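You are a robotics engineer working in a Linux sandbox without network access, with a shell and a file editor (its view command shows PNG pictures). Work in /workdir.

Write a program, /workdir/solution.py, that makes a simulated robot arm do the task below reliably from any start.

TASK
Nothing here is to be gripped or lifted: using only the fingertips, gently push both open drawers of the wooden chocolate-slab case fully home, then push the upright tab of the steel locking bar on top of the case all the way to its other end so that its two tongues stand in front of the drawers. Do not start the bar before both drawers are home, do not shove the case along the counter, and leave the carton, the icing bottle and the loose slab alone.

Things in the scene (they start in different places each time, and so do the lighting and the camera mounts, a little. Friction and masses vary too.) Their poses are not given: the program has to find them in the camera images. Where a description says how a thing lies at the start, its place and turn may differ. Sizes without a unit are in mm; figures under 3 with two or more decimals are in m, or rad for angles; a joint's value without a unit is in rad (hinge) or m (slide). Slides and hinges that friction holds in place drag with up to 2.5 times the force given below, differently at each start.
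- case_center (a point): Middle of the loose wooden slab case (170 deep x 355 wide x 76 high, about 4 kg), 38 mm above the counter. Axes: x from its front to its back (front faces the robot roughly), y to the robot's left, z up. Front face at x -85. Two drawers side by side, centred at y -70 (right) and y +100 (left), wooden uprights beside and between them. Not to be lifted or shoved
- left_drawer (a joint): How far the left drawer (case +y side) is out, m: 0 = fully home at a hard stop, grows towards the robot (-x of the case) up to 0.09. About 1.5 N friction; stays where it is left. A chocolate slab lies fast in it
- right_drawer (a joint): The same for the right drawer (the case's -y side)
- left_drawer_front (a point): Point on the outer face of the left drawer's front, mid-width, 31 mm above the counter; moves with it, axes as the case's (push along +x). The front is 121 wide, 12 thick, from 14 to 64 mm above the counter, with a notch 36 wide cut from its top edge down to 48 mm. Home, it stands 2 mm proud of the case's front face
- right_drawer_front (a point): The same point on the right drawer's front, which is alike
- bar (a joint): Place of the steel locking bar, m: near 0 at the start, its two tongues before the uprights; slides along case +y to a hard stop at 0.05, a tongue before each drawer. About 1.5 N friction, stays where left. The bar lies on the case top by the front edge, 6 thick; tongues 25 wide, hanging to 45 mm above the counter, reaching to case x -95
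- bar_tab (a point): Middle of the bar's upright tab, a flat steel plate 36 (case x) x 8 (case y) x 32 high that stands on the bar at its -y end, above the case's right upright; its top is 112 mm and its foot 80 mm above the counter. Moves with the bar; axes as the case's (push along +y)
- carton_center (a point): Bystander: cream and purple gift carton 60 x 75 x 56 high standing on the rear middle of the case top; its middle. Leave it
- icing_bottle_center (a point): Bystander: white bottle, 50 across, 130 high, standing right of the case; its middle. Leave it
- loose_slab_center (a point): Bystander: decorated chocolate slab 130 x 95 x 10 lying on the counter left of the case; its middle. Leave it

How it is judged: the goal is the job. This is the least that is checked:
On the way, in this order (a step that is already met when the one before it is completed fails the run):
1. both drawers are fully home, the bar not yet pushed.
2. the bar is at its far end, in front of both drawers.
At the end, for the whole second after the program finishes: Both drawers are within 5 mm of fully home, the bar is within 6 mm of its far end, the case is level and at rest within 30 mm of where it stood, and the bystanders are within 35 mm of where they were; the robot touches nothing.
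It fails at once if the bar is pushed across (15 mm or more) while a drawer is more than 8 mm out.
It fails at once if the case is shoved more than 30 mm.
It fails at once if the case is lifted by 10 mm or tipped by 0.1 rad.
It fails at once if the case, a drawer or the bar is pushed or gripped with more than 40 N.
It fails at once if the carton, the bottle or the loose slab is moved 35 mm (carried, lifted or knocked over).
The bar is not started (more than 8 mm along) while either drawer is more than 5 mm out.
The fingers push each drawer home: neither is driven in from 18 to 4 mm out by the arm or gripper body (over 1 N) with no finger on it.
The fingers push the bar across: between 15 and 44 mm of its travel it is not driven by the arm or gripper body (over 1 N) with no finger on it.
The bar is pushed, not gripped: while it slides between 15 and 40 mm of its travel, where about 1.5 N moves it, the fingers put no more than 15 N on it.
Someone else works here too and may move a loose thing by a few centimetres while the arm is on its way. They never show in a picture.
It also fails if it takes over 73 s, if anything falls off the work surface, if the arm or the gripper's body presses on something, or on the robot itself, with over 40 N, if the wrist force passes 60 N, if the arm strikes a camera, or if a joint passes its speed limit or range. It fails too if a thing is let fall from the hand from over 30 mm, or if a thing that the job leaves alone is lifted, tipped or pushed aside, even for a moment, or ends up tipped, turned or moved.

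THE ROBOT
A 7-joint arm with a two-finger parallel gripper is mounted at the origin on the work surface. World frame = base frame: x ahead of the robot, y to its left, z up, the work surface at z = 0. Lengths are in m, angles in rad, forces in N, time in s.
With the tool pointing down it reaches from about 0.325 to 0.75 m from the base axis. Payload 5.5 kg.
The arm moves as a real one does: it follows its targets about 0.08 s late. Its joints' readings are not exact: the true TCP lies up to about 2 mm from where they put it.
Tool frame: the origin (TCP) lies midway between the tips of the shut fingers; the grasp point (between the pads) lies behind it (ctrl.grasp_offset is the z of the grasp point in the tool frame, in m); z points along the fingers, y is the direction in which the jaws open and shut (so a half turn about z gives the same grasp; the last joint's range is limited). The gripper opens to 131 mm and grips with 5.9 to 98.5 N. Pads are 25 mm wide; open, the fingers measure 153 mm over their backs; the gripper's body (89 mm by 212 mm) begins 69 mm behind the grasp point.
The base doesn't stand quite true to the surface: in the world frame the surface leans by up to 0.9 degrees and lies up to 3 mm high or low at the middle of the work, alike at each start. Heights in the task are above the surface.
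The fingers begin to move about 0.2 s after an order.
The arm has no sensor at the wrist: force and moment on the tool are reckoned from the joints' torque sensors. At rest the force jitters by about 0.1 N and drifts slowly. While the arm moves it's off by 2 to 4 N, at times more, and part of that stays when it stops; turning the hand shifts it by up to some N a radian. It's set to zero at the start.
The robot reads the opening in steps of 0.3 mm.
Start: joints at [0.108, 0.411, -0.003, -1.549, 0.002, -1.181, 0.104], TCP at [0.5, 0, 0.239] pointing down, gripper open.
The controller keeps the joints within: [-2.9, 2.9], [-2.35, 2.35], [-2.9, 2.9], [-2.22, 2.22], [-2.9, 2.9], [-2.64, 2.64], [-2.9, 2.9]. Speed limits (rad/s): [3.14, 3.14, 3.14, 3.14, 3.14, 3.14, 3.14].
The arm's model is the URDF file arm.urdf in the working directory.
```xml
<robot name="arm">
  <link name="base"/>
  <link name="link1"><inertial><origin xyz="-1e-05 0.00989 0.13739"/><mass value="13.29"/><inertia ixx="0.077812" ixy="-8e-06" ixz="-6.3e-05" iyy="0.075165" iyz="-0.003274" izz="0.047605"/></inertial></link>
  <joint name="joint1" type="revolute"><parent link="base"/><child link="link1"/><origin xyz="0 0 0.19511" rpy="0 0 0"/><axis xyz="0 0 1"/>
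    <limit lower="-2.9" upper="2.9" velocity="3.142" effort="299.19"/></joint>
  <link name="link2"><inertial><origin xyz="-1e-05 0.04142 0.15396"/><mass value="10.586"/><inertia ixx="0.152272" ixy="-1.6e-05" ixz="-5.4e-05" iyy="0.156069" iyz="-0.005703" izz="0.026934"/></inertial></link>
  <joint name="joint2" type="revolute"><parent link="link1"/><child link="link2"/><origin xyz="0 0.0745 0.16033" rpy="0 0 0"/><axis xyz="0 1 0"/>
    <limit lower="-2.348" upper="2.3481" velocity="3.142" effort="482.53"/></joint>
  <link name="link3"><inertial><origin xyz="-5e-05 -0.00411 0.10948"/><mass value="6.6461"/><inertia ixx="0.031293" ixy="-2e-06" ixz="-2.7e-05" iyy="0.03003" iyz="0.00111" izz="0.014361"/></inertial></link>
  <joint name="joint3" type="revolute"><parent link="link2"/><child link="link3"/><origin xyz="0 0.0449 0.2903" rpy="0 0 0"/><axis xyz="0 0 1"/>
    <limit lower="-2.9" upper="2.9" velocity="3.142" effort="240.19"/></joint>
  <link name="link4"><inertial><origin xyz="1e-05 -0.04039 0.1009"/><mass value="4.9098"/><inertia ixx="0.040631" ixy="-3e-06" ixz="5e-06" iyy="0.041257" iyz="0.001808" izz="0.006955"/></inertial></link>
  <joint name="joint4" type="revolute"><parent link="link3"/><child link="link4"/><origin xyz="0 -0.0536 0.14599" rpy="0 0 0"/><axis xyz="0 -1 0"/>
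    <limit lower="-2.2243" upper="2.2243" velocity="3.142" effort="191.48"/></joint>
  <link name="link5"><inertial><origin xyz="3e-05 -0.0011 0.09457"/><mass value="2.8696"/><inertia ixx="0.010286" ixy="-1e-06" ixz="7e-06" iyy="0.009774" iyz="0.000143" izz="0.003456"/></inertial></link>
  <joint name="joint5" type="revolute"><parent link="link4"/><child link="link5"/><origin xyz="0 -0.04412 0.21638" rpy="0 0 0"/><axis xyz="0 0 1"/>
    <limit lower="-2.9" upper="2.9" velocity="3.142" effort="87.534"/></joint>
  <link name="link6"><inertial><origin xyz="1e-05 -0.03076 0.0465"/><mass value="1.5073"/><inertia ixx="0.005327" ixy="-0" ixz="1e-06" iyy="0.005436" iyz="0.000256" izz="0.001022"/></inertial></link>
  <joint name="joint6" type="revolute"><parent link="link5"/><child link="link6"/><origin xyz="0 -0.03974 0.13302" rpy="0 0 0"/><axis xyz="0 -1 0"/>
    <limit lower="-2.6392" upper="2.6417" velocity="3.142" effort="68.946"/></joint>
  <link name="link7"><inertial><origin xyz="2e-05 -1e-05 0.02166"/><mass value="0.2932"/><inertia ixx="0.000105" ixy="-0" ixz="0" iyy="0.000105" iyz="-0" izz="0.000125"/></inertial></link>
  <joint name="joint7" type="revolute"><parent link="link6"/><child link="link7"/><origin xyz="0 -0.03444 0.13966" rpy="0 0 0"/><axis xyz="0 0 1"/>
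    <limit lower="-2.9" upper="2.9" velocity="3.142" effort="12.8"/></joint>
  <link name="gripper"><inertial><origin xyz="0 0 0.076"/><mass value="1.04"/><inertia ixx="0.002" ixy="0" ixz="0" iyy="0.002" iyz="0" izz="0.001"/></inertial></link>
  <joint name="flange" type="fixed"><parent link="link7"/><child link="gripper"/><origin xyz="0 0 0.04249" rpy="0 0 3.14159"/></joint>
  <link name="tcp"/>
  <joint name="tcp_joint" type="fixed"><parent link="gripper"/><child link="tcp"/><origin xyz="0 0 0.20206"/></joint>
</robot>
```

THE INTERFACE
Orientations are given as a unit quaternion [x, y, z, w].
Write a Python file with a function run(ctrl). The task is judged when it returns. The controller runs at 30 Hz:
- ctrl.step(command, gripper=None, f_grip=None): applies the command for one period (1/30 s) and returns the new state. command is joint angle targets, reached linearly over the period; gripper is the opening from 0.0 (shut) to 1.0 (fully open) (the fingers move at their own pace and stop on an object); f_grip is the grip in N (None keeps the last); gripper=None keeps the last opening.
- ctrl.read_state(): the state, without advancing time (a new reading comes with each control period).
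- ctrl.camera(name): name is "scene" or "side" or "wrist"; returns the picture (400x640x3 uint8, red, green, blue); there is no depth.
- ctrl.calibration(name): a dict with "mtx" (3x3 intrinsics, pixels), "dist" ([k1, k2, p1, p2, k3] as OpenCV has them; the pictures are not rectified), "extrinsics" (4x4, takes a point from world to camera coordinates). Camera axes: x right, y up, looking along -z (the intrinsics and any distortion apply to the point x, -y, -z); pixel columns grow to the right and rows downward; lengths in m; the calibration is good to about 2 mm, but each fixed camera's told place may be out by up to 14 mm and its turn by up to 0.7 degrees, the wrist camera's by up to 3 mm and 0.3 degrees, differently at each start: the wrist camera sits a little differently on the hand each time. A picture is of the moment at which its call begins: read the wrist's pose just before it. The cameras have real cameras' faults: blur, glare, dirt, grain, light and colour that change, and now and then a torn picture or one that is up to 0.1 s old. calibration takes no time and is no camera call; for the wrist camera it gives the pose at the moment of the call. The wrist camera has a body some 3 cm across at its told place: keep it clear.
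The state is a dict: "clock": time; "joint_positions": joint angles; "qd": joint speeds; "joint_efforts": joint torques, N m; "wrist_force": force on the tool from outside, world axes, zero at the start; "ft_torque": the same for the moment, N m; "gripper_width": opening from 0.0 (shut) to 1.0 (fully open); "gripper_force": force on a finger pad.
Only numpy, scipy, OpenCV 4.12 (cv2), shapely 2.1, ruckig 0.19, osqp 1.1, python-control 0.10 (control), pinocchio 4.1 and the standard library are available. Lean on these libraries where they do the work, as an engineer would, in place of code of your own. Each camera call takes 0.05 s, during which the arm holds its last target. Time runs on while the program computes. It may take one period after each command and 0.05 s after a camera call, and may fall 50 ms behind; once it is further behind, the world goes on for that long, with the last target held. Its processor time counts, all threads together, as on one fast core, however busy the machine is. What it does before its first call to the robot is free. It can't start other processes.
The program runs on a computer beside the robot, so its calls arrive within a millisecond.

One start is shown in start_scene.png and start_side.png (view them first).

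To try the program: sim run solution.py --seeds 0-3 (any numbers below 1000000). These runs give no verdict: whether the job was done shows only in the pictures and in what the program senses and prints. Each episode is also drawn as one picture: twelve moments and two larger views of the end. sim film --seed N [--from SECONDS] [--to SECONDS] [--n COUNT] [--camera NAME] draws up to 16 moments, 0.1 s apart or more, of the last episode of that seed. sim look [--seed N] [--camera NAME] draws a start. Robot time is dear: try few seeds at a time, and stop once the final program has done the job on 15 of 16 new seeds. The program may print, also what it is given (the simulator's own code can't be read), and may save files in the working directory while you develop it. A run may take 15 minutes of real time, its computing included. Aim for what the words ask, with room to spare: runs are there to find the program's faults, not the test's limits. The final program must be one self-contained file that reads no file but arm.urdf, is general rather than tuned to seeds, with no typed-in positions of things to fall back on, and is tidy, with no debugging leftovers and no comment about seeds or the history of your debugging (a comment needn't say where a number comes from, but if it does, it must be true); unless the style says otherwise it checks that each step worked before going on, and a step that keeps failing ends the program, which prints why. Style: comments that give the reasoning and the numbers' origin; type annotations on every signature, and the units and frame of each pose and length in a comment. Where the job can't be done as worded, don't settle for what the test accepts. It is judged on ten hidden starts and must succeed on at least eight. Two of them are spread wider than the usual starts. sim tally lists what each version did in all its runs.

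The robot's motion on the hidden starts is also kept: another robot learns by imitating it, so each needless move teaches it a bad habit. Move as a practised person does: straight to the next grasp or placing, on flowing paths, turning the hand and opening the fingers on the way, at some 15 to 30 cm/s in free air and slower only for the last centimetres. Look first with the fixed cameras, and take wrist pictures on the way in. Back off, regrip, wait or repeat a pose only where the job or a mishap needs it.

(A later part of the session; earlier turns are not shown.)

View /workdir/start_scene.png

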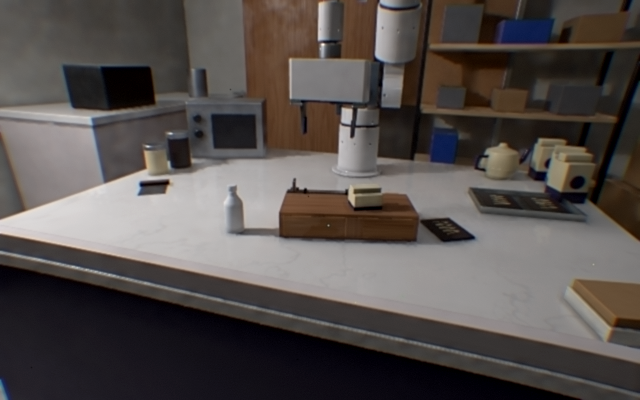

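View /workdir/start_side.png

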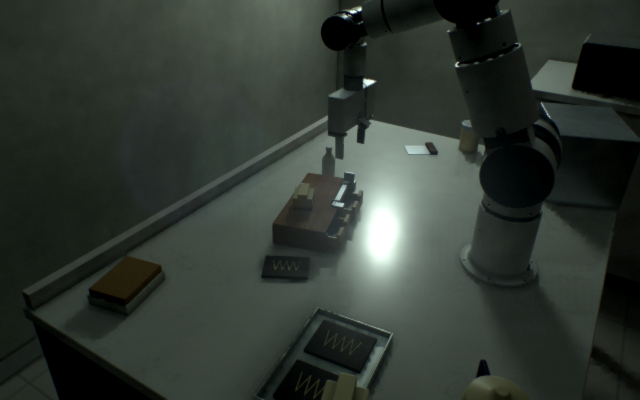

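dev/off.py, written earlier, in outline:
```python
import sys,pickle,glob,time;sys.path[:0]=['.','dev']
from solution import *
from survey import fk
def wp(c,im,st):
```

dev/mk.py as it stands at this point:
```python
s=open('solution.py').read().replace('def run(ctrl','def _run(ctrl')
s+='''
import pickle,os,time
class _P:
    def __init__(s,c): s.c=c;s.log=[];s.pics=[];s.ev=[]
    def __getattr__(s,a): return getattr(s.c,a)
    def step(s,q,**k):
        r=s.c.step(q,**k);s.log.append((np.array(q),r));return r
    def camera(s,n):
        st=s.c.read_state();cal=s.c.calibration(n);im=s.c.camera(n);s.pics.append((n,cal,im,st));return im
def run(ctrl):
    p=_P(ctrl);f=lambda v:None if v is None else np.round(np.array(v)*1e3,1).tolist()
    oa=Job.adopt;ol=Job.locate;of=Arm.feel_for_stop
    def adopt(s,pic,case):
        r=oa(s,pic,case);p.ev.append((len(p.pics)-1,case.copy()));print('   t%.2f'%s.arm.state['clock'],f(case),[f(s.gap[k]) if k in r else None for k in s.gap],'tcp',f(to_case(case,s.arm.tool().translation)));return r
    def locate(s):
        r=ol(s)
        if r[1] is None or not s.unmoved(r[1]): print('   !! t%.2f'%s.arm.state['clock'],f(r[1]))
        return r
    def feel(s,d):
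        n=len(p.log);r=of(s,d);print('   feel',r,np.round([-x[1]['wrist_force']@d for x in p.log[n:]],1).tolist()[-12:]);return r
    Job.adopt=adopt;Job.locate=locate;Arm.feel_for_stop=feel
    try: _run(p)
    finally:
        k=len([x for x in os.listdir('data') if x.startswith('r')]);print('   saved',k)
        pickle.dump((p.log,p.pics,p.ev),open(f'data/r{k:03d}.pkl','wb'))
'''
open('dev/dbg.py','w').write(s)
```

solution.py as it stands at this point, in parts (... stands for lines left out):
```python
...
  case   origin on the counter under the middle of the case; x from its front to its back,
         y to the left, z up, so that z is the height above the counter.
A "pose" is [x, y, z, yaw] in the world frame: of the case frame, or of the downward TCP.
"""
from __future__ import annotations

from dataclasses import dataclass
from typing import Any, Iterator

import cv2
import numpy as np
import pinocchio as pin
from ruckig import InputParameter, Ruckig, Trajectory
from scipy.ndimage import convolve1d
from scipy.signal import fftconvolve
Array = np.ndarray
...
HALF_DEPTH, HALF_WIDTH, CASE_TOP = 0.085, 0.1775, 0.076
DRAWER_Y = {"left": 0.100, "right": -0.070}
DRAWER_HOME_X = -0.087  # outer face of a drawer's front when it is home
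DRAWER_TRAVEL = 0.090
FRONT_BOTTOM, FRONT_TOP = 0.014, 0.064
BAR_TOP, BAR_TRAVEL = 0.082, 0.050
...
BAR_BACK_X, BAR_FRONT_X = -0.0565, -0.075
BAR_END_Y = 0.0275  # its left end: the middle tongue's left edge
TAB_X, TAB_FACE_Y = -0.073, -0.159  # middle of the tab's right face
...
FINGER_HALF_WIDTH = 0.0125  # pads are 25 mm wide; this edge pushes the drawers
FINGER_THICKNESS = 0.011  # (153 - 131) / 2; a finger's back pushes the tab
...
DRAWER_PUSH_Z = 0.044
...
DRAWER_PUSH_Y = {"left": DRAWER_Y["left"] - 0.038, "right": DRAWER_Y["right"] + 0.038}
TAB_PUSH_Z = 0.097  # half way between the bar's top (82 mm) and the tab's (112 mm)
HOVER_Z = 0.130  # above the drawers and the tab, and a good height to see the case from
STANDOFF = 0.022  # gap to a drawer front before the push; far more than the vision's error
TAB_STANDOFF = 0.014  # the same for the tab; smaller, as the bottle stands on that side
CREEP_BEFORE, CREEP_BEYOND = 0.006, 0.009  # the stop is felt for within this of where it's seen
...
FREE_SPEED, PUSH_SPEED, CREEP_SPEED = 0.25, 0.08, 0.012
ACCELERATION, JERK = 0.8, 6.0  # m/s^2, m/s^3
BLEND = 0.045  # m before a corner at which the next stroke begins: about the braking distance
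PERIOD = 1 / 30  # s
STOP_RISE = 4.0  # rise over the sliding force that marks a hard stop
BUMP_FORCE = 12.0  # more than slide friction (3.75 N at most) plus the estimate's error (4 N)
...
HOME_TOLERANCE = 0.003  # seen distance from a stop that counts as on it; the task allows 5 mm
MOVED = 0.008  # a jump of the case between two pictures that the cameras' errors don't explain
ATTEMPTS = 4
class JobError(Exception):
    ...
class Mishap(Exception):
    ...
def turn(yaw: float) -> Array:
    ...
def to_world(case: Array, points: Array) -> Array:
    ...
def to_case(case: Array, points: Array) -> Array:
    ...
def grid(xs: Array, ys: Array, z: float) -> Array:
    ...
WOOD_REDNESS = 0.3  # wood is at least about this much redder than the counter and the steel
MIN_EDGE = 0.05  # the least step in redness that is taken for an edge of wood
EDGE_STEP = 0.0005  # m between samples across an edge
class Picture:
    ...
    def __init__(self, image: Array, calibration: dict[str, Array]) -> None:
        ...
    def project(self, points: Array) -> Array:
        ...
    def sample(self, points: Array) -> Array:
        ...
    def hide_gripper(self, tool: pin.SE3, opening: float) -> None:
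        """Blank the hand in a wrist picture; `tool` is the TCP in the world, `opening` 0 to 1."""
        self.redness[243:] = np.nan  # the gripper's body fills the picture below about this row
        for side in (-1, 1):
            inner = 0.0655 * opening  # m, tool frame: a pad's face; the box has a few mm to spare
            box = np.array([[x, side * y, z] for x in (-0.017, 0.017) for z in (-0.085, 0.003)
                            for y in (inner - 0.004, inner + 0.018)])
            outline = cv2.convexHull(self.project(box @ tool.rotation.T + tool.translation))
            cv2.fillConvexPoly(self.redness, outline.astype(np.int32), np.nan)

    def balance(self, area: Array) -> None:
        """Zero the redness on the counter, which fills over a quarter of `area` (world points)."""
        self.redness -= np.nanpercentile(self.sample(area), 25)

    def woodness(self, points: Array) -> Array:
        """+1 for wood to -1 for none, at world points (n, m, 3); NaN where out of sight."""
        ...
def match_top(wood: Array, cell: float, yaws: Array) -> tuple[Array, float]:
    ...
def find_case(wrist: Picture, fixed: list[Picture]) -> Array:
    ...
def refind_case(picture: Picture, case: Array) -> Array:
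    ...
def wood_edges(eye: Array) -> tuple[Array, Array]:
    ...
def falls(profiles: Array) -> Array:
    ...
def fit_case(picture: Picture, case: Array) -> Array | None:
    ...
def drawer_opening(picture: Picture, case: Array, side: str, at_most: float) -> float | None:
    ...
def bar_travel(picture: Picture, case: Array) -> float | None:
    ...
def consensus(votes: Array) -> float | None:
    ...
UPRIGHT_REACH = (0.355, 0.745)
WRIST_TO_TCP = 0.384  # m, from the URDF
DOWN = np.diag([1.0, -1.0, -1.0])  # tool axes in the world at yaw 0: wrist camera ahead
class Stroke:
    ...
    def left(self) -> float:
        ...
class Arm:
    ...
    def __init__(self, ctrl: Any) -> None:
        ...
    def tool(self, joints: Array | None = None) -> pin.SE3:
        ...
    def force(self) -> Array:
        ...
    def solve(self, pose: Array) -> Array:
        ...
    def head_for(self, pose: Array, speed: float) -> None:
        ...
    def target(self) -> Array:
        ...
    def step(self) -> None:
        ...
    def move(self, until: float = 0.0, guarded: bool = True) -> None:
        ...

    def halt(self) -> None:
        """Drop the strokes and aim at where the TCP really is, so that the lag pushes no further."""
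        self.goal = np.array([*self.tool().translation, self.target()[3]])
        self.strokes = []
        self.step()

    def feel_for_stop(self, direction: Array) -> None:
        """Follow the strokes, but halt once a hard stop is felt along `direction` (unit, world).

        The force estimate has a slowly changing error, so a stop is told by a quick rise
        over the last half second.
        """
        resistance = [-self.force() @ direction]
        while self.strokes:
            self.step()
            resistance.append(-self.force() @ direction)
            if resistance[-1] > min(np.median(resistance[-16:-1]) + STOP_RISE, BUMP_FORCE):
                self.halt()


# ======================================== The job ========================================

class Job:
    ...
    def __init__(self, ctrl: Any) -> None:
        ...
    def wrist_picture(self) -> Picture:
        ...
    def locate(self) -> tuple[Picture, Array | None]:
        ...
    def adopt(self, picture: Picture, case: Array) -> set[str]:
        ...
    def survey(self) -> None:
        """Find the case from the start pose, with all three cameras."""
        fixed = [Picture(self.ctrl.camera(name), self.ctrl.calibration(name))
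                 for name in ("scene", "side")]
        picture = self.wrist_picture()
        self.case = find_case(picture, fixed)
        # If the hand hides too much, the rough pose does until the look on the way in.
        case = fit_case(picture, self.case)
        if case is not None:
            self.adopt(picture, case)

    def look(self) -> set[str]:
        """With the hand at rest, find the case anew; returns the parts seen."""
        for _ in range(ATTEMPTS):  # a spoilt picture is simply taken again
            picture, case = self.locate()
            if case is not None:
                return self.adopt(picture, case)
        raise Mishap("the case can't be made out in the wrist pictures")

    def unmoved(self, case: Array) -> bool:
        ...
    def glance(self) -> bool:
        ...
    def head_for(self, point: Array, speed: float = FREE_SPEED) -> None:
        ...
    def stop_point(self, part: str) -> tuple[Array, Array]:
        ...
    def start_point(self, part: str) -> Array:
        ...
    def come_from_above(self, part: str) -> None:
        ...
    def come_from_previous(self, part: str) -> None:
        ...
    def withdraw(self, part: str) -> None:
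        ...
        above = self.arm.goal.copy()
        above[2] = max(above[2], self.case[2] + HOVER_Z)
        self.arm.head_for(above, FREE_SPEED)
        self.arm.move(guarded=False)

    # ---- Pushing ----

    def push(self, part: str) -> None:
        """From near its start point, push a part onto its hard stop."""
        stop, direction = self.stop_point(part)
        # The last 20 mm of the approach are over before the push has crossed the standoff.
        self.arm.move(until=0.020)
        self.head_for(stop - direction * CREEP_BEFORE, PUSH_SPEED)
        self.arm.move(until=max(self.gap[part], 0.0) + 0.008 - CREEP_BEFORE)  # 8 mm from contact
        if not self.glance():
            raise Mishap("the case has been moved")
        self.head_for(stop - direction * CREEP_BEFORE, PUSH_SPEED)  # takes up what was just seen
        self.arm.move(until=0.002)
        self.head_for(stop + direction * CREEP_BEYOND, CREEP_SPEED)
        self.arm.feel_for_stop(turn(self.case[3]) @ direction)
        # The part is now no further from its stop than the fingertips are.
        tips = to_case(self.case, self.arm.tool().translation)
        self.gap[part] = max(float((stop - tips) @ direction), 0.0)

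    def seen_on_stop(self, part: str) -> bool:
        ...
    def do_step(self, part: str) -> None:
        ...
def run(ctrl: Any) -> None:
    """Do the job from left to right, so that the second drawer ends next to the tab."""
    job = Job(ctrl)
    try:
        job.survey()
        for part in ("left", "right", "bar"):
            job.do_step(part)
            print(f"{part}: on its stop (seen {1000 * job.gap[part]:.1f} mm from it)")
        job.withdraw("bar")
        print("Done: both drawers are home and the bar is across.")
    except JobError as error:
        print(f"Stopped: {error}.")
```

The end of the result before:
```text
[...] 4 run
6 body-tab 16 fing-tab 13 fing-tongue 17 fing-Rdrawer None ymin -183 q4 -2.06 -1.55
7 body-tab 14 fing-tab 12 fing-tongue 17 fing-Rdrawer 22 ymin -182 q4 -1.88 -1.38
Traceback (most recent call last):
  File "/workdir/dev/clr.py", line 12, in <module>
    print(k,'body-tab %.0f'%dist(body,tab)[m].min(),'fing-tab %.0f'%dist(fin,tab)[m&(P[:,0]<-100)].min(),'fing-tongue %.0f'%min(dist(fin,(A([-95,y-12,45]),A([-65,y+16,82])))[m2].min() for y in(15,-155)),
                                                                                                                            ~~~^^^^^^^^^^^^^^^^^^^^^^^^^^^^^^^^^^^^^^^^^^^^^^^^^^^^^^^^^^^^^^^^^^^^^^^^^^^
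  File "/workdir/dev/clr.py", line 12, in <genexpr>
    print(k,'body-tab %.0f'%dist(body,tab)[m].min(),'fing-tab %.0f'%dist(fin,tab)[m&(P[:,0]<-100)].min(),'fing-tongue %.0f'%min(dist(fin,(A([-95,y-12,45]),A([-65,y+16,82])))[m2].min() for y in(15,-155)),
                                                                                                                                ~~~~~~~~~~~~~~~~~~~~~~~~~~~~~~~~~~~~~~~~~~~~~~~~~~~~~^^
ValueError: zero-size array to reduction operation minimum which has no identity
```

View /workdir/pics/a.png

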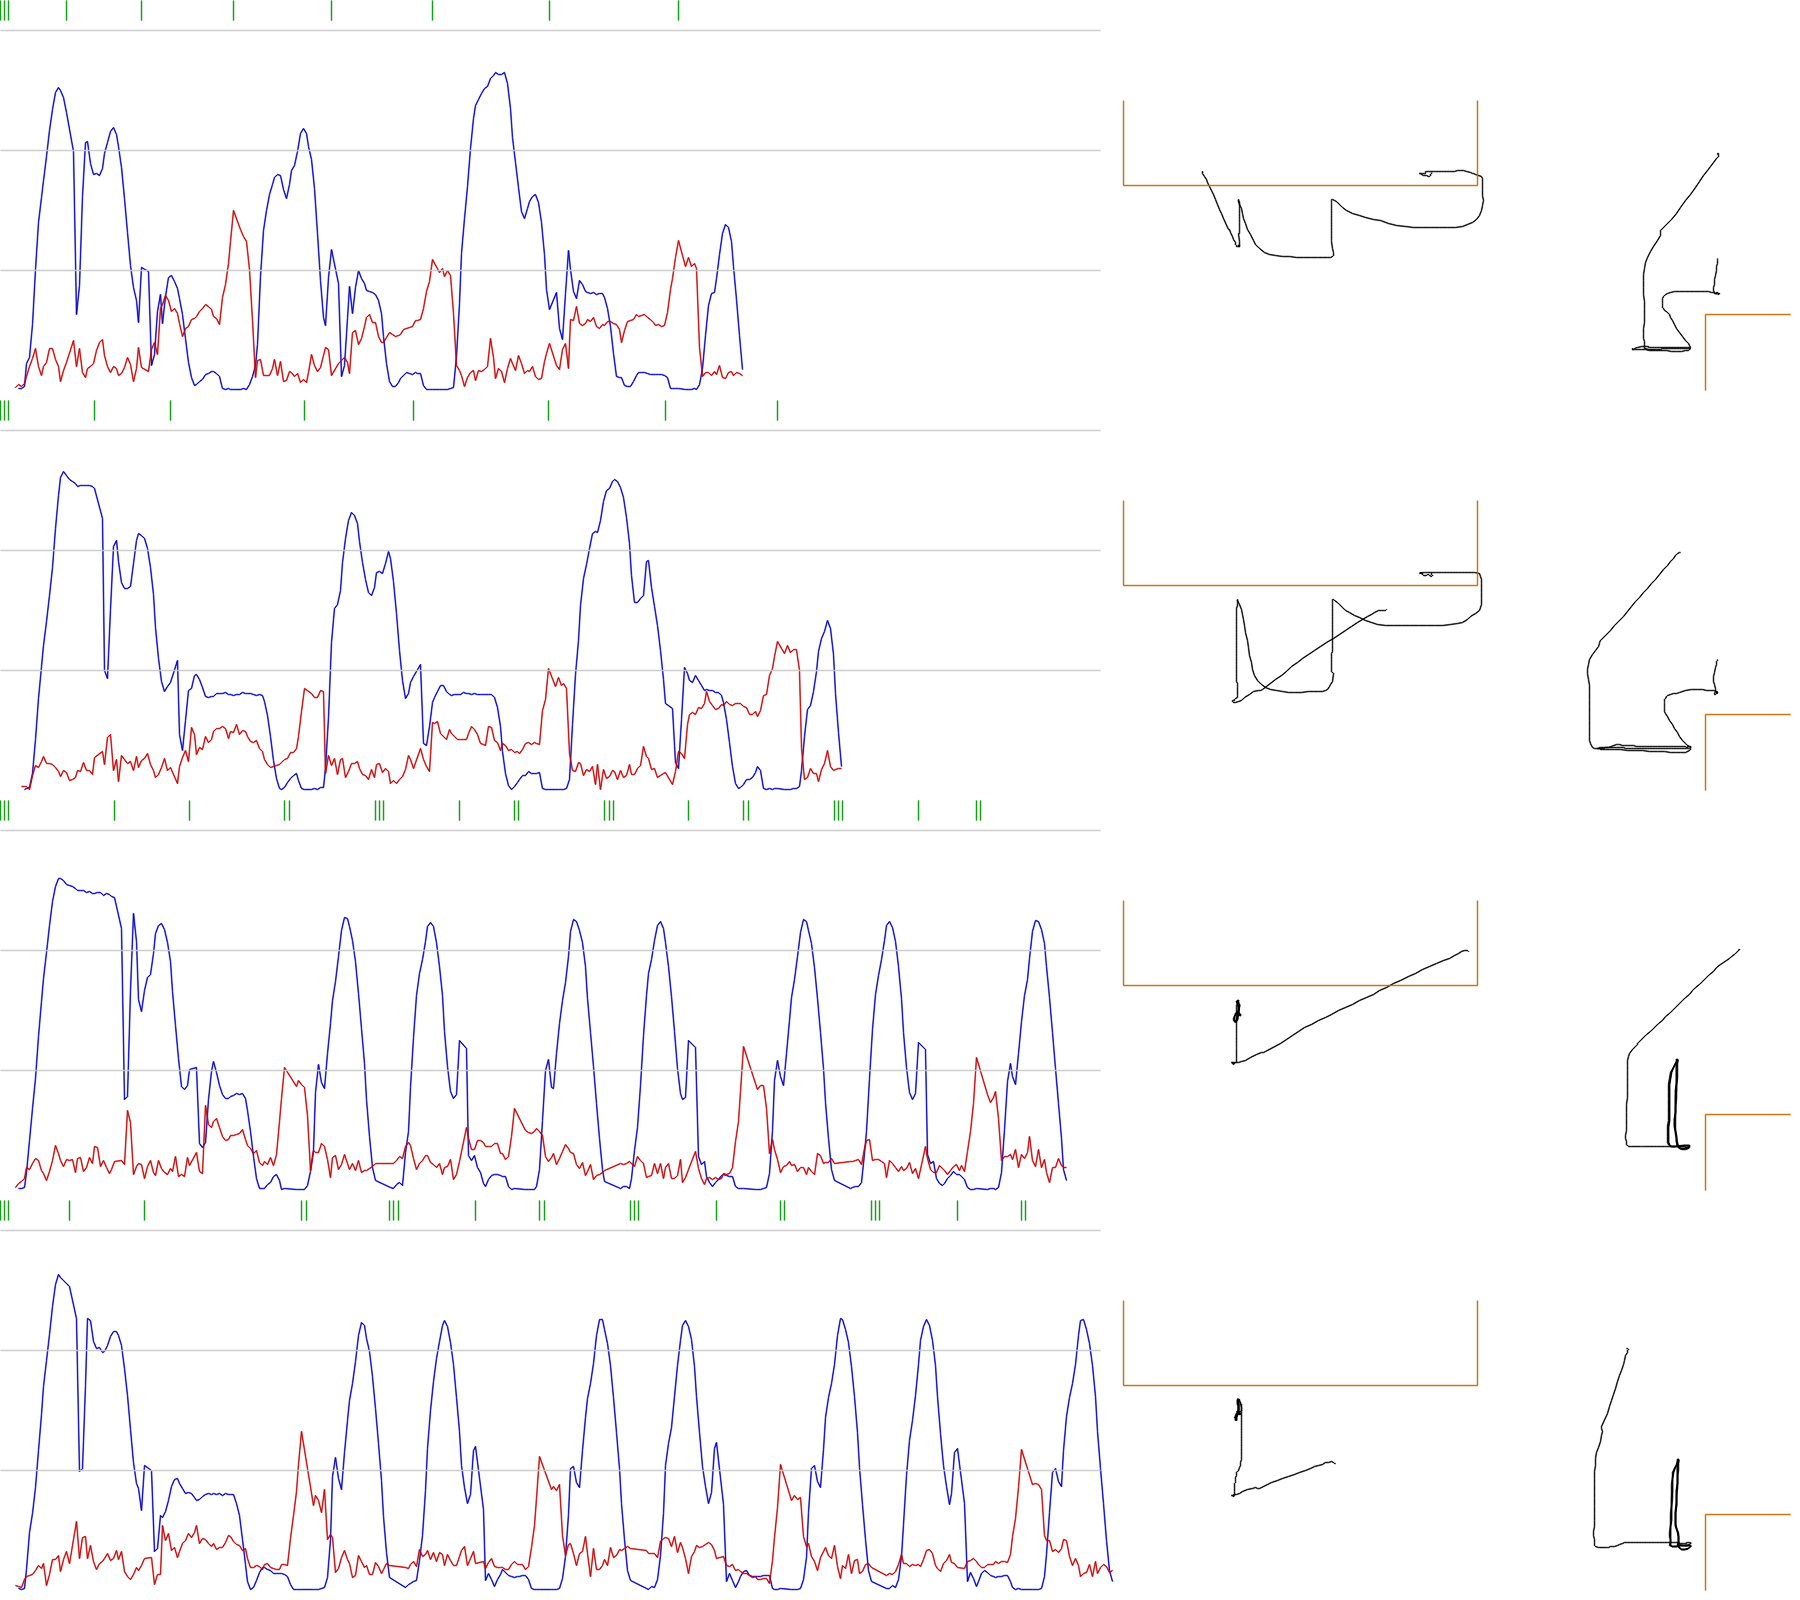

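```bash
cd /workdir; cat > dev/sh.py <<'E'
import sys;sys.path[:0]=['.','dev']
from off import *
R=[]
for arg in sys.argv[1:]:
    k,idx=arg.split(':');log,pics,ev=pickle.load(open(f'data/r{int(k):03d}.pkl','rb'));a=[];b=[]
    for i in map(int,idx.split(',')):
        n,cal,im,st=pics[i];w=wp(cal,im,st);w.balance(to_world(ev[-1][1],grid(np.arange(-.25,.15,.01),np.arange(-.35,.35,.01),.076)))
        a.append(cv2.convertScaleAbs(im[:260,:,::-1],alpha=200/np.percentile(im[:240],95)));b.append(cv2.cvtColor(np.clip(np.nan_to_num(w.redness[:260])*400+40,0,255).astype('u1'),8))
    R+=[np.hstack(a),np.hstack(b)]
cv2.imwrite('pics/a.png',np.vstack(R))
E
python3 dev/sh.py 9:4,5,7 8:4,5,7
```

View /workdir/pics/a.png

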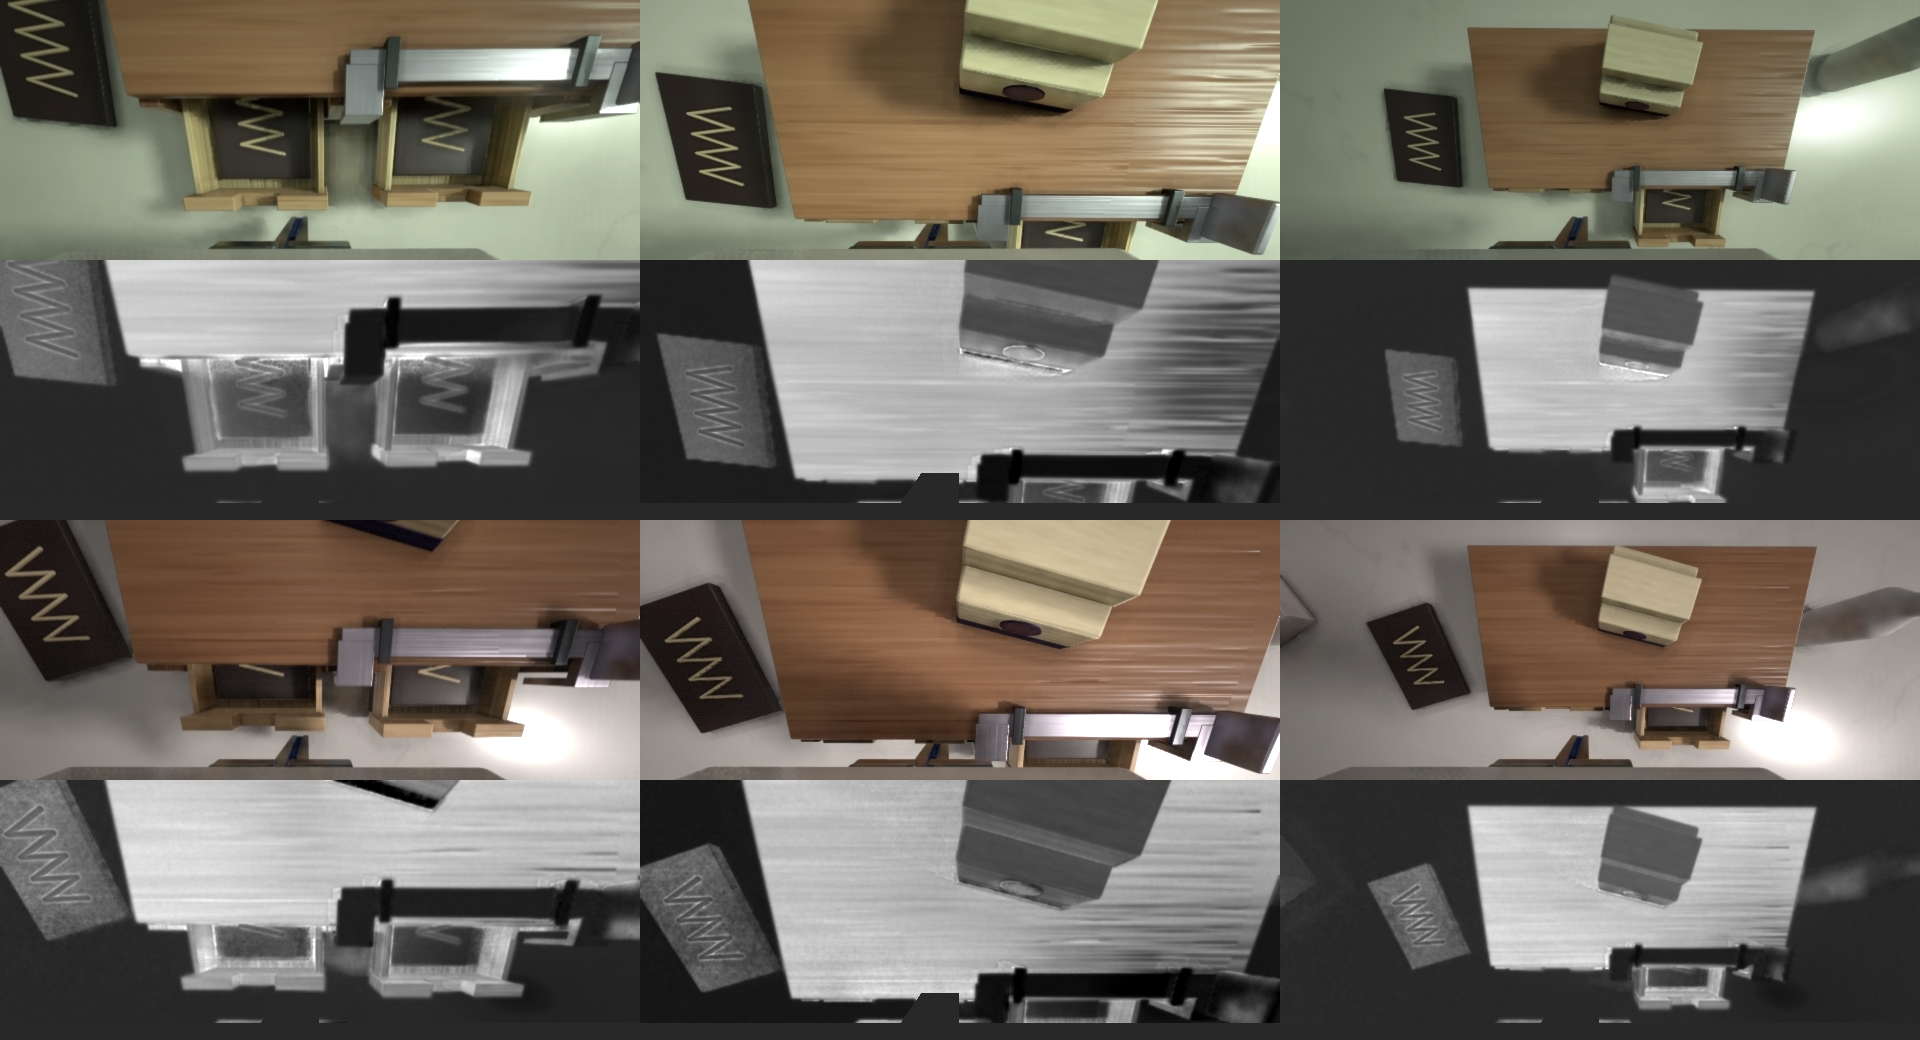

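```bash
cd /workdir; python3 - <<'E'
s=open('solution.py').read()
def R(a,b):
    global s
    assert a in s,a
    s=s.replace(a,b)
a=s.index("        for side in (-1, 1):\n            inner");b=s.index("    def balance")
s=s[:a]+'''        inner = 0.0655 * opening  # m from the TCP to a pad's face
        # A finger and its carriage, whose steel mirrors the wood, as x, y and z ranges (m, tool
        # frame) with 4 mm to spare for the error in the camera's told place.
        boxes = [((-0.017, 0.017), (inner - 0.004, inner + 0.018), (-0.085, 0.003)),
                 ((-0.031, 0.031), (inner - 0.004, inner + 0.045), (-0.100, -0.085))]
        for box, side in product(boxes, (-1, 1)):
            corners = np.array(list(product(*box))) * (1, side, 1)
            outline = cv2.convexHull(self.project(corners @ tool.rotation.T + tool.translation))
            cv2.fillConvexPoly(self.redness, outline.astype(np.int32), np.nan)

'''+s[b:]
R("from typing import Any, Iterator","from itertools import product\nfrom typing import Any")
R('''def feel_for_stop(self, direction: Array) -> None:
        """Follow the strokes, but halt once a hard stop is felt along `direction` (unit, world).
''','''def feel_for_stop(self, direction: Array) -> bool:
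        """Follow the strokes; halt and return True at a hard stop along `direction` (unit, world).
''')
R('''BUMP_FORCE):
                self.halt()

''','''BUMP_FORCE):
                self.halt()
                return True
        return False

''')
R('''                self.adopt(picture, case)
                return True
''','''                # A picture on the move is nearer than the last but less exactly timed.
                before = self.case
                self.adopt(picture, case)
                self.case = (before + case) / 2
                return True
''')
R('''    def push(self, part: str) -> None:
        """From near its start point, push a part onto its hard stop."""''','''    def push(self, part: str) -> bool:
        """From near its start point, push a part along; returns whether a hard stop was felt."""''')
a=s.index("        self.arm.feel_for_stop(turn");b=s.index("def run(")
s=s[:a]+'''        if not self.arm.feel_for_stop(turn(self.case[3]) @ direction):
            return False
        # The part is now no further from its stop than the fingertips are.
        tips = to_case(self.case, self.arm.tool().translation)
        self.gap[part] = max(float((stop - tips) @ direction), 0.0)
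        return True

    def on_stop(self, part: str, felt: bool) -> bool:
        """Whether a part is seen on its stop or, if pictures don't show it, was `felt` there."""
        for _ in range(2):
            if part in self.look() and self.gap[part] < HOME_TOLERANCE:
                return True
        return felt and self.gap[part] < HOME_TOLERANCE

    def do_step(self, part: str) -> None:
        """Push a part onto its stop and check it, again if need be."""
        for attempt in range(ATTEMPTS):
            try:
                if attempt > 0 and self.on_stop(part, felt=False):
                    return
                # Only the push of the drawer before leaves the fingertips this low.
                if self.arm.goal[2] < self.case[2] + FRONT_TOP:
                    self.come_from_previous(part)
                else:
                    self.come_from_above(part)
                if self.on_stop(part, felt=self.push(part)):
                    return
                raise Mishap("it isn't on its stop")
            except Mishap as mishap:
                print(f"{part}, attempt {attempt + 1}: {mishap}")
                self.withdraw(part)
        raise JobError(f"the push '{part}' failed {ATTEMPTS} times")


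'''+s[b:]
R("(seen {1000","({1000")
open('solution.py','w').write(s)
E
cat > dev/re.py_ <<'E'
E
rm dev/re.py_; cat > dev/replay.py <<'E'
import sys;sys.path[:0]=['.','dev']
from off import *
for k in map(int,sys.argv[1:]):
    log,pics,ev=pickle.load(open(f'data/r{k:03d}.pkl','rb'));out=[]
    for i,c0 in ev[1:9]:
        w=wp(*pics[i][1:]);w.balance(to_world(c0,grid(np.arange(-.25,.15,.01),np.arange(-.35,.35,.01),.076)));c=fit_case(w,refind_case(w,c0))
        x=to_case(c0,fk(pics[i][3]['joint_positions']).translation)
        g=lambda v:'-' if v is None else '%.0f'%(v*1e3)
        out.append('FAIL' if c is None else '/'.join([g(drawer_opening(w,c,s,0. if x[0]>-.105 and abs(x[1]-DRAWER_Y[s])<.05 else .09)) for s in DRAWER_Y]+[g(bar_travel(w,c))]))
    print(k,*out)
E
python3 dev/replay.py 0 1 2 3 4 5 6 7 8 9; python3 dev/mk.py;  sim run dev/dbg.py --seeds 12-19 | grep -v drawn
```

```text
0 37/69/0 35/-/-1 -2/-/-0 -1/-/0 -1/69/1 -1/69/1 -/-2/-0 -1/-1/0
1 42/65/3 43/-/2 -1/-/2 -1/-/3 -1/69/3 -6/69/2 -/-1/2 -0/-0/2
2 41/60/5 43/-/3 -2/-/3 -5/60/4 -/-3/3 -3/-2/2 -/-/49
3 77/63/4 79/63/2 0/-/5 -1/63/5 -/-1/3 -2/-1/2 -/-1/50
4 72/57/2 74/56/0 -2/-/0 -0/54/2 -/-2/1 -/-/1 -/-1/50
5 33/50/1 33/-/1 -2/-/1 -3/47/1 -/-1/1 -1/-0/1 -/-/51
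6 29/37/5 -/-/4 -2/-/6 -0/37/5 -/-1/4 -/-/5 -/-1/49
7 82/71/5 82/69/4 -1/-/3 0/69/4 -/-1/3 -/-/2 -/-/50
8 46/52/5 -/-/3 -4/-/4 -4/-/4 -1/-/4 -1/-/4 -1/-/4 -2/-/4
9 80/76/1 76/74/3 -2/-/0 -2/-/0 -1/-/1 -0/-/1 -0/-/1 -/-/-0
seed 12: ran (13.25 s)
  peaks (forces smoothed over 0.04 s; joint_speed as a share of its limit): {'wrist_N': 14.39, 'joint_speed': 0.27}
  printed:
       t0.10 [711.1, 59.7, 3.1, -455.1] [51.0, 74.8, 50.0] tcp [-163.9, -145.5, 235.1]
       t1.15 [711.5, 59.0, -0.7, -453.6] [51.9, 76.2, 49.0] tcp [-170.5, 13.2, 162.0]
       t2.03 [715.2, 62.2, -5.6, -452.1] [55.5, 80.8, 57.0] tcp [-169.9, 60.9, 49.9]
       feel True [5.1, 5.3, 4.8, 5.4, 5.6, 5.2, 5.9, 7.5, 8.4, 9.4, 11.3, 12.7]
       t3.25 [709.5, 58.6, 0.6, -447.1] [-1.5, None, 50.5] tcp [-100.8, 66.5, 40.9]
    left: on its stop (-1.5 mm from it)
       !! t4.57 None
       !! t4.62 None
       !! t4.67 None
       !! t4.75 None
       !! t4.80 None
       !! t4.85 None
       t4.90 [710.9, 56.6, -0.0, -444.9] [-0.2, 77.0, 46.6] tcp [-185.2, -31.3, 48.3]
    right, attempt 1: the case has been moved
       t5.88 [711.5, 58.1, 2.0, -457.4] [1.0, 75.3, 50.0] tcp [-199.0, -35.0, 127.9]
       t5.93 [711.6, 58.0, 1.9, -459.1] [1.3, 75.3, 50.0] tcp [-199.1, -35.7, 127.7]
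       t5.98 [711.6, 58.1, 1.8, -457.7] [1.0, 75.4, 49.8] tcp [-199.2, -35.8, 127.5]
       !! t6.87 None
       t6.92 [711.5, 56.3, -0.0, -446.2] [0.1, 77.5, 46.5] tcp [-184.2, -28.1, 45.8]
       feel True [5.2, 5.5, 5.5, 5.8, 5.2, 5.9, 5.5, 6.0, 5.8, 8.5, 10.0, 11.0]
       t8.43 [710.0, 58.8, 1.8, -446.5] [-2.0, -1.6, 49.5] tcp [-100.7, -33.2, 42.6]
    right: on its stop (-1.6 mm from it)
       t9.85 [709.9, 57.1, 3.1, -447.0] [-1.8, -1.3, 47.5] tcp [-75.0, -182.3, 97.8]
       feel True [4.4, 4.8, 5.3, 5.5, 5.5, 5.4, 5.4, 6.4, 7.9, 8.6, 10.6, 12.2]
       t11.20 [710.2, 58.5, 2.9, -448.1] [-1.1, -1.0, 0.1] tcp [-72.9, -120.9, 96.4]
    bar: on its stop (0.1 mm from it)
    Done: both drawers are home and the bar is across.
       saved 13
seed 13: ran (11.0 s)
  peaks (forces smoothed over 0.04 s; joint_speed as a share of its limit): {'wrist_N': 11.72, 'joint_speed': 0.23}
  printed:
       t0.10 [684.3, 179.3, 0.7, -274.3] [52.5, 30.9, 43.9] tcp [-129.1, -221.5, 237.6]
       t1.45 [683.9, 180.2, -0.2, -274.3] [53.1, 31.6, 44.5] tcp [-165.3, 11.1, 152.9]
       t2.33 [686.1, 183.2, -4.0, -277.0] [56.1, 33.4, 50.5] tcp [-170.2, 60.4, 47.0]
       feel True [1.3, 0.8, -0.3, 0.0, -0.1, 0.9, 0.7, 2.7, 4.2, 4.2, 6.2, 8.4]
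       t3.68 [681.4, 179.6, 0.8, -276.2] [-2.2, None, 45.7] tcp [-99.1, 66.3, 40.9]
    left: on its stop (-2.2 mm from it)
       t4.80 [683.8, 178.8, 0.7, -282.1] [0.8, 31.5, 44.5] tcp [-147.9, -35.0, 44.6]
       feel True [2.3, 2.2, 2.0, 1.7, 1.4, 1.2, 1.7, 1.7, 3.4, 5.1, 6.6, 8.6]
       t5.98 [681.9, 179.7, 0.8, -280.5] [-1.6, -2.1, 45.0] tcp [-99.2, -32.8, 43.8]
    right: on its stop (-2.1 mm from it)
       t7.37 [682.8, 179.6, 2.7, -274.4] [-3.5, -1.5, 46.2] tcp [-76.1, -178.1, 97.4]
       feel True [1.3, 1.6, 1.8, 1.9, 2.1, 2.6, 2.2, 4.1, 4.5, 5.2, 6.8, 7.8]
       t8.95 [682.9, 179.5, 1.1, -278.6] [-1.2, -0.5, -0.6] tcp [-73.5, -118.2, 97.6]
    bar: on its stop (-0.6 mm from it)
    Done: both drawers are home and the bar is across.
       saved 11
seed 14: ran (10.63 s)
  peaks (forces smoothed over 0.04 s; joint_speed as a share of its limit): {'wrist_N': 10.95, 'joint_speed': 0.23}
  printed:
       t0.10 [690.1, -142.8, -2.2, -266.2] [37.3, 60.9, 45.2] tcp [-221.3, 88.7, 240.5]
       t0.72 [690.3, -144.0, -3.5, -272.5] [39.8, 61.4, 44.5] tcp [-188.8, 76.2, 183.5]
       t1.60 [689.7, -142.0, -1.1, -258.7] [37.6, 61.7, 45.4] tcp [-151.3, 61.0, 41.7]
       feel True [4.4, 3.7, 3.4, 3.3, 3.6, 3.5, 3.5, 3.3, 5.1, 6.9, 8.4, 10.3]
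       t2.85 [687.5, -141.8, -1.0, -256.2] [-3.0, None, 45.2] tcp [-97.3, 62.8, 43.0]
    left: on its stop (-3.0 mm from it)
       t4.13 [690.5, -142.7, 0.0, -267.1] [-2.1, 61.3, 44.5] tcp [-176.4, -35.5, 45.1]
       feel True [2.5, 2.5, 2.4, 2.0, 2.1, 2.0, 2.5, 4.1, 5.5, 6.5, 8.1, 9.7]
       t5.78 [688.0, -141.9, 0.1, -261.4] [-2.5, -1.5, 44.8] tcp [-98.0, -32.1, 43.3]
    right: on its stop (-1.5 mm from it)
       t7.17 [689.0, -142.5, 2.2, -266.0] [-2.1, -1.7, 46.3] tcp [-77.3, -181.3, 98.0]
       feel True [2.9, 3.5, 3.1, 3.1, 3.0, 3.3, 3.6, 5.7, 5.7, 6.4, 7.8, 8.5]
       t8.58 [688.8, -142.5, 0.7, -266.6] [-1.3, -1.0, -0.1] tcp [-74.0, -119.8, 97.0]
    bar: on its stop (-0.1 mm from it)
    Done: both drawers are home and the bar is across.
       saved 12
seed 15: ran (9.82 s)
  peaks (forces smoothed over 0.04 s; joint_speed as a share of its limit): {'wrist_N': 10.56, 'joint_speed': 0.18}
  printed:
       t0.10 [678.7, 7.6, -1.3, -86.7] [47.0, 38.0, 46.1] tcp [-177.5, -22.0, 239.6]
       t0.75 [679.2, 8.2, -2.4, -87.8] [47.5, 38.2, 46.5] tcp [-171.1, 25.1, 182.1]
       t1.63 [681.3, 11.1, -3.9, -87.2] [48.8, 40.1, 51.9] tcp [-163.3, 59.8, 45.5]
       feel True [3.6, 3.6, 4.1, 3.9, 3.8, 4.2, 3.7, 3.3, 5.3, 7.1, 8.3, 10.2]
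       t2.82 [680.6, 7.2, 0.2, -87.0] [1.2, None, 47.1] tcp [-102.8, 64.6, 40.6]
    left: on its stop (1.2 mm from it)
       t3.97 [679.7, 7.6, 1.2, -83.2] [-6.5, 38.2, 46.5] tcp [-151.8, -33.8, 45.0]
       feel True [5.0, 5.1, 5.1, 4.3, 4.3, 4.4, 4.4, 4.4, 6.7, 8.2, 9.5, 11.0]
       t5.12 [677.7, 8.1, 1.3, -85.6] [-2.6, None, 47.1] tcp [-99.6, -32.6, 43.1]
       t5.17 [677.6, 8.1, 1.3, -85.5] [-2.8, None, 47.2] tcp [-99.5, -32.5, 43.1]
    right: on its stop (2.6 mm from it)
       t6.55 [678.4, 7.3, 3.2, -88.1] [-2.4, -1.7, 47.5] tcp [-77.4, -183.3, 98.3]
       feel True [2.9, 2.3, 3.1, 3.4, 3.2, 3.6, 3.3, 5.0, 6.1, 6.2, 7.8, 8.9]
       t7.77 [677.9, 7.6, 2.5, -86.9] [-2.2, -1.5, -0.1] tcp [-73.3, -122.7, 96.1]
    bar: on its stop (-0.1 mm from it)
    Done: both drawers are home and the bar is across.
       saved 10
seed 16: ran (10.67 s)
  peaks (forces smoothed over 0.04 s; joint_speed as a share of its limit): {'wrist_N': 12.96, 'joint_speed': 0.19}
  printed:
       t0.10 [594.3, -0.1, -1.0, -126.2] [61.8, 34.0, 47.2] tcp [-93.7, -10.7, 239.3]
       t0.85 [594.3, 0.1, -1.8, -121.3] [61.1, 34.2, 46.6] tcp [-148.7, 38.7, 172.6]
       t1.73 [595.3, -0.0, 0.0, -127.6] [61.7, 34.5, 47.8] tcp [-175.7, 61.9, 43.5]
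       feel True [3.2, 3.1, 2.8, 2.8, 2.7, 2.6, 2.8, 3.0, 5.3, 6.4, 8.0, 9.6]
       t3.35 [594.4, 0.2, 0.1, -128.4] [-1.0, None, 48.0] tcp [-99.1, 61.4, 43.0]
    left: on its stop (-1.0 mm from it)
       t4.47 [595.6, -0.0, 0.5, -128.5] [0.2, 34.5, 47.0] tcp [-148.1, -33.3, 44.9]
       feel True [4.3, 4.0, 4.0, 3.9, 3.9, 4.0, 4.1, 5.8, 7.0, 7.8, 9.1, 10.6]
       t5.78 [593.2, 0.8, 0.6, -125.9] [-3.1, -2.0, 47.5] tcp [-97.4, -32.2, 43.4]
    right: on its stop (-2.0 mm from it)
       t7.17 [594.1, -0.9, 2.0, -126.7] [-2.7, -1.7, 47.5] tcp [-77.8, -181.9, 98.0]
       feel True [4.9, 4.6, 4.2, 4.6, 4.9, 4.8, 4.4, 6.8, 7.3, 8.0, 9.7, 10.6]
       t8.62 [593.9, 0.5, 1.5, -128.0] [-2.5, -1.5, 0.5] tcp [-73.5, -120.3, 96.6]
    bar: on its stop (0.5 mm from it)
    Done: both drawers are home and the bar is across.
       saved 15
seed 17: ran (10.4 s)
  peaks (forces smoothed over 0.04 s; joint_speed as a share of its limit): {'wrist_N': 10.8, 'joint_speed': 0.21}
  printed:
       t0.10 [654.8, -53.0, -0.1, -86.9] [59.1, 62.5, 49.6] tcp [-158.9, 40.4, 238.3]
       t0.65 [654.4, -52.9, -1.4, -86.3] [58.6, 62.1, 49.6] tcp [-164.7, 51.8, 193.9]
       t1.53 [655.4, -52.2, 0.0, -84.7] [58.0, 61.4, 50.7] tcp [-172.4, 62.8, 43.7]
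       feel True [2.0, 2.0, 1.9, 1.8, 1.8, 2.1, 1.9, 3.2, 4.8, 5.7, 7.8, 9.1]
       t2.85 [653.0, -52.5, 0.8, -83.2] [-2.6, None, 50.0] tcp [-100.8, 62.4, 42.6]
    left: on its stop (-2.6 mm from it)
       t4.10 [655.9, -53.8, -0.1, -85.3] [-3.3, 59.9, 47.5] tcp [-175.8, -31.9, 46.9]
       feel True [4.3, 4.7, 4.8, 4.9, 4.7, 5.2, 4.7, 5.0, 6.0, 7.5, 8.8, 10.6]
       t5.48 [653.5, -52.5, 0.8, -89.5] [-2.2, -2.0, 49.5] tcp [-100.9, -33.1, 43.1]
    right: on its stop (-2.0 mm from it)
       t6.90 [654.4, -52.5, 3.2, -87.9] [-4.3, -1.9, 52.2] tcp [-79.4, -187.5, 97.3]
       feel True [3.8, 3.9, 3.6, 3.6, 3.8, 4.0, 3.9, 3.9, 6.2, 6.5, 7.8, 9.2]
       t8.35 [654.3, -52.1, 1.9, -87.7] [-2.5, -0.1, 0.9] tcp [-73.7, -120.3, 97.2]
    bar: on its stop (0.9 mm from it)
    Done: both drawers are home and the bar is across.
       saved 14
seed 18: ran (11.8 s)
  peaks (forces smoothed over 0.04 s; joint_speed as a share of its limit): {'wrist_N': 10.94, 'joint_speed': 0.28}
  printed:
       t0.10 [660.4, 111.7, 1.1, -511.7] [65.1, 61.0, 45.8] tcp [-85.7, -175.0, 237.2]
       t1.32 [660.2, 112.2, -0.3, -512.3] [65.6, 61.5, 45.9] tcp [-164.6, 11.5, 157.6]
       t2.20 [661.0, 111.4, -0.0, -508.0] [66.8, 63.6, 47.5] tcp [-181.0, 63.0, 44.4]
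       feel True [1.9, 1.6, 1.5, 1.9, 1.4, 1.6, 2.4, 2.4, 2.5, 4.8, 6.1, 6.5]
       t3.85 [658.7, 112.4, 0.8, -505.5] [-2.7, None, 47.0] tcp [-97.2, 64.1, 42.9]
    left: on its stop (-2.7 mm from it)
       t5.13 [660.6, 109.9, -0.0, -511.3] [-0.3, 63.1, 44.0] tcp [-177.7, -33.9, 44.8]
       feel True [3.6, 3.7, 4.1, 3.8, 3.6, 3.4, 3.6, 5.8, 6.8, 7.7, 9.7, 11.3]
       t6.88 [659.4, 112.8, 1.8, -508.9] [-2.6, -2.1, 46.5] tcp [-97.6, -33.8, 42.3]
    right: on its stop (-2.1 mm from it)
       t8.27 [659.8, 111.4, 3.4, -510.4] [-2.6, None, 47.0] tcp [-74.3, -178.7, 97.9]
       feel True [4.1, 4.0, 4.2, 3.8, 4.2, 4.2, 4.3, 5.8, 6.1, 7.0, 8.4, 9.3]
       t9.75 [659.9, 112.2, 2.8, -511.8] [-2.3, -1.5, 0.1] tcp [-73.3, -119.6, 96.6]
    bar: on its stop (0.1 mm from it)
    Done: both drawers are home and the bar is across.
       saved 16
seed 19: ran (10.77 s)
  peaks (forces smoothed over 0.04 s; joint_speed as a share of its limit): {'wrist_N': 10.72, 'joint_speed': 0.22}
  printed:
       t0.10 [703.7, 95.1, 1.1, -264.6] [49.2, 48.5, 46.6] tcp [-172.0, -144.1, 237.2]
       t1.15 [703.2, 95.8, -1.2, -257.0] [48.5, 49.4, 45.7] tcp [-170.0, 13.9, 160.5]
       t2.03 [702.9, 94.8, -0.0, -252.7] [48.3, 50.0, 46.4] tcp [-162.8, 67.2, 42.9]
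       feel True [2.3, 2.6, 2.3, 2.6, 2.8, 3.1, 3.2, 3.1, 5.2, 6.4, 7.9, 9.7]
       t3.42 [700.8, 95.7, -0.3, -259.7] [-2.5, None, 46.8] tcp [-98.3, 63.1, 43.7]
    left: on its stop (-2.5 mm from it)
       t4.63 [703.6, 93.2, -0.9, -267.0] [0.8, 49.5, 44.5] tcp [-165.2, -34.3, 45.9]
       feel True [3.2, 3.3, 3.3, 3.6, 3.7, 3.9, 4.4, 4.2, 6.7, 7.6, 9.0, 11.1]
       t6.08 [702.0, 95.5, 0.4, -265.1] [-1.5, -2.6, 46.9] tcp [-98.8, -33.6, 42.8]
    right: on its stop (-2.6 mm from it)
       t7.47 [702.9, 94.4, 2.7, -261.8] [-3.2, -2.0, 48.2] tcp [-76.1, -180.0, 97.2]
       feel True [2.3, 2.4, 2.7, 2.7, 2.6, 2.4, 2.2, 3.7, 5.6, 5.8, 7.8, 9.5]
       t8.72 [702.6, 95.2, 2.0, -262.4] [-3.0, -1.5, 1.5] tcp [-73.2, -121.5, 96.4]
    bar: on its stop (1.5 mm from it)
    Done: both drawers are home and the bar is across.
       saved 17
8 run
```

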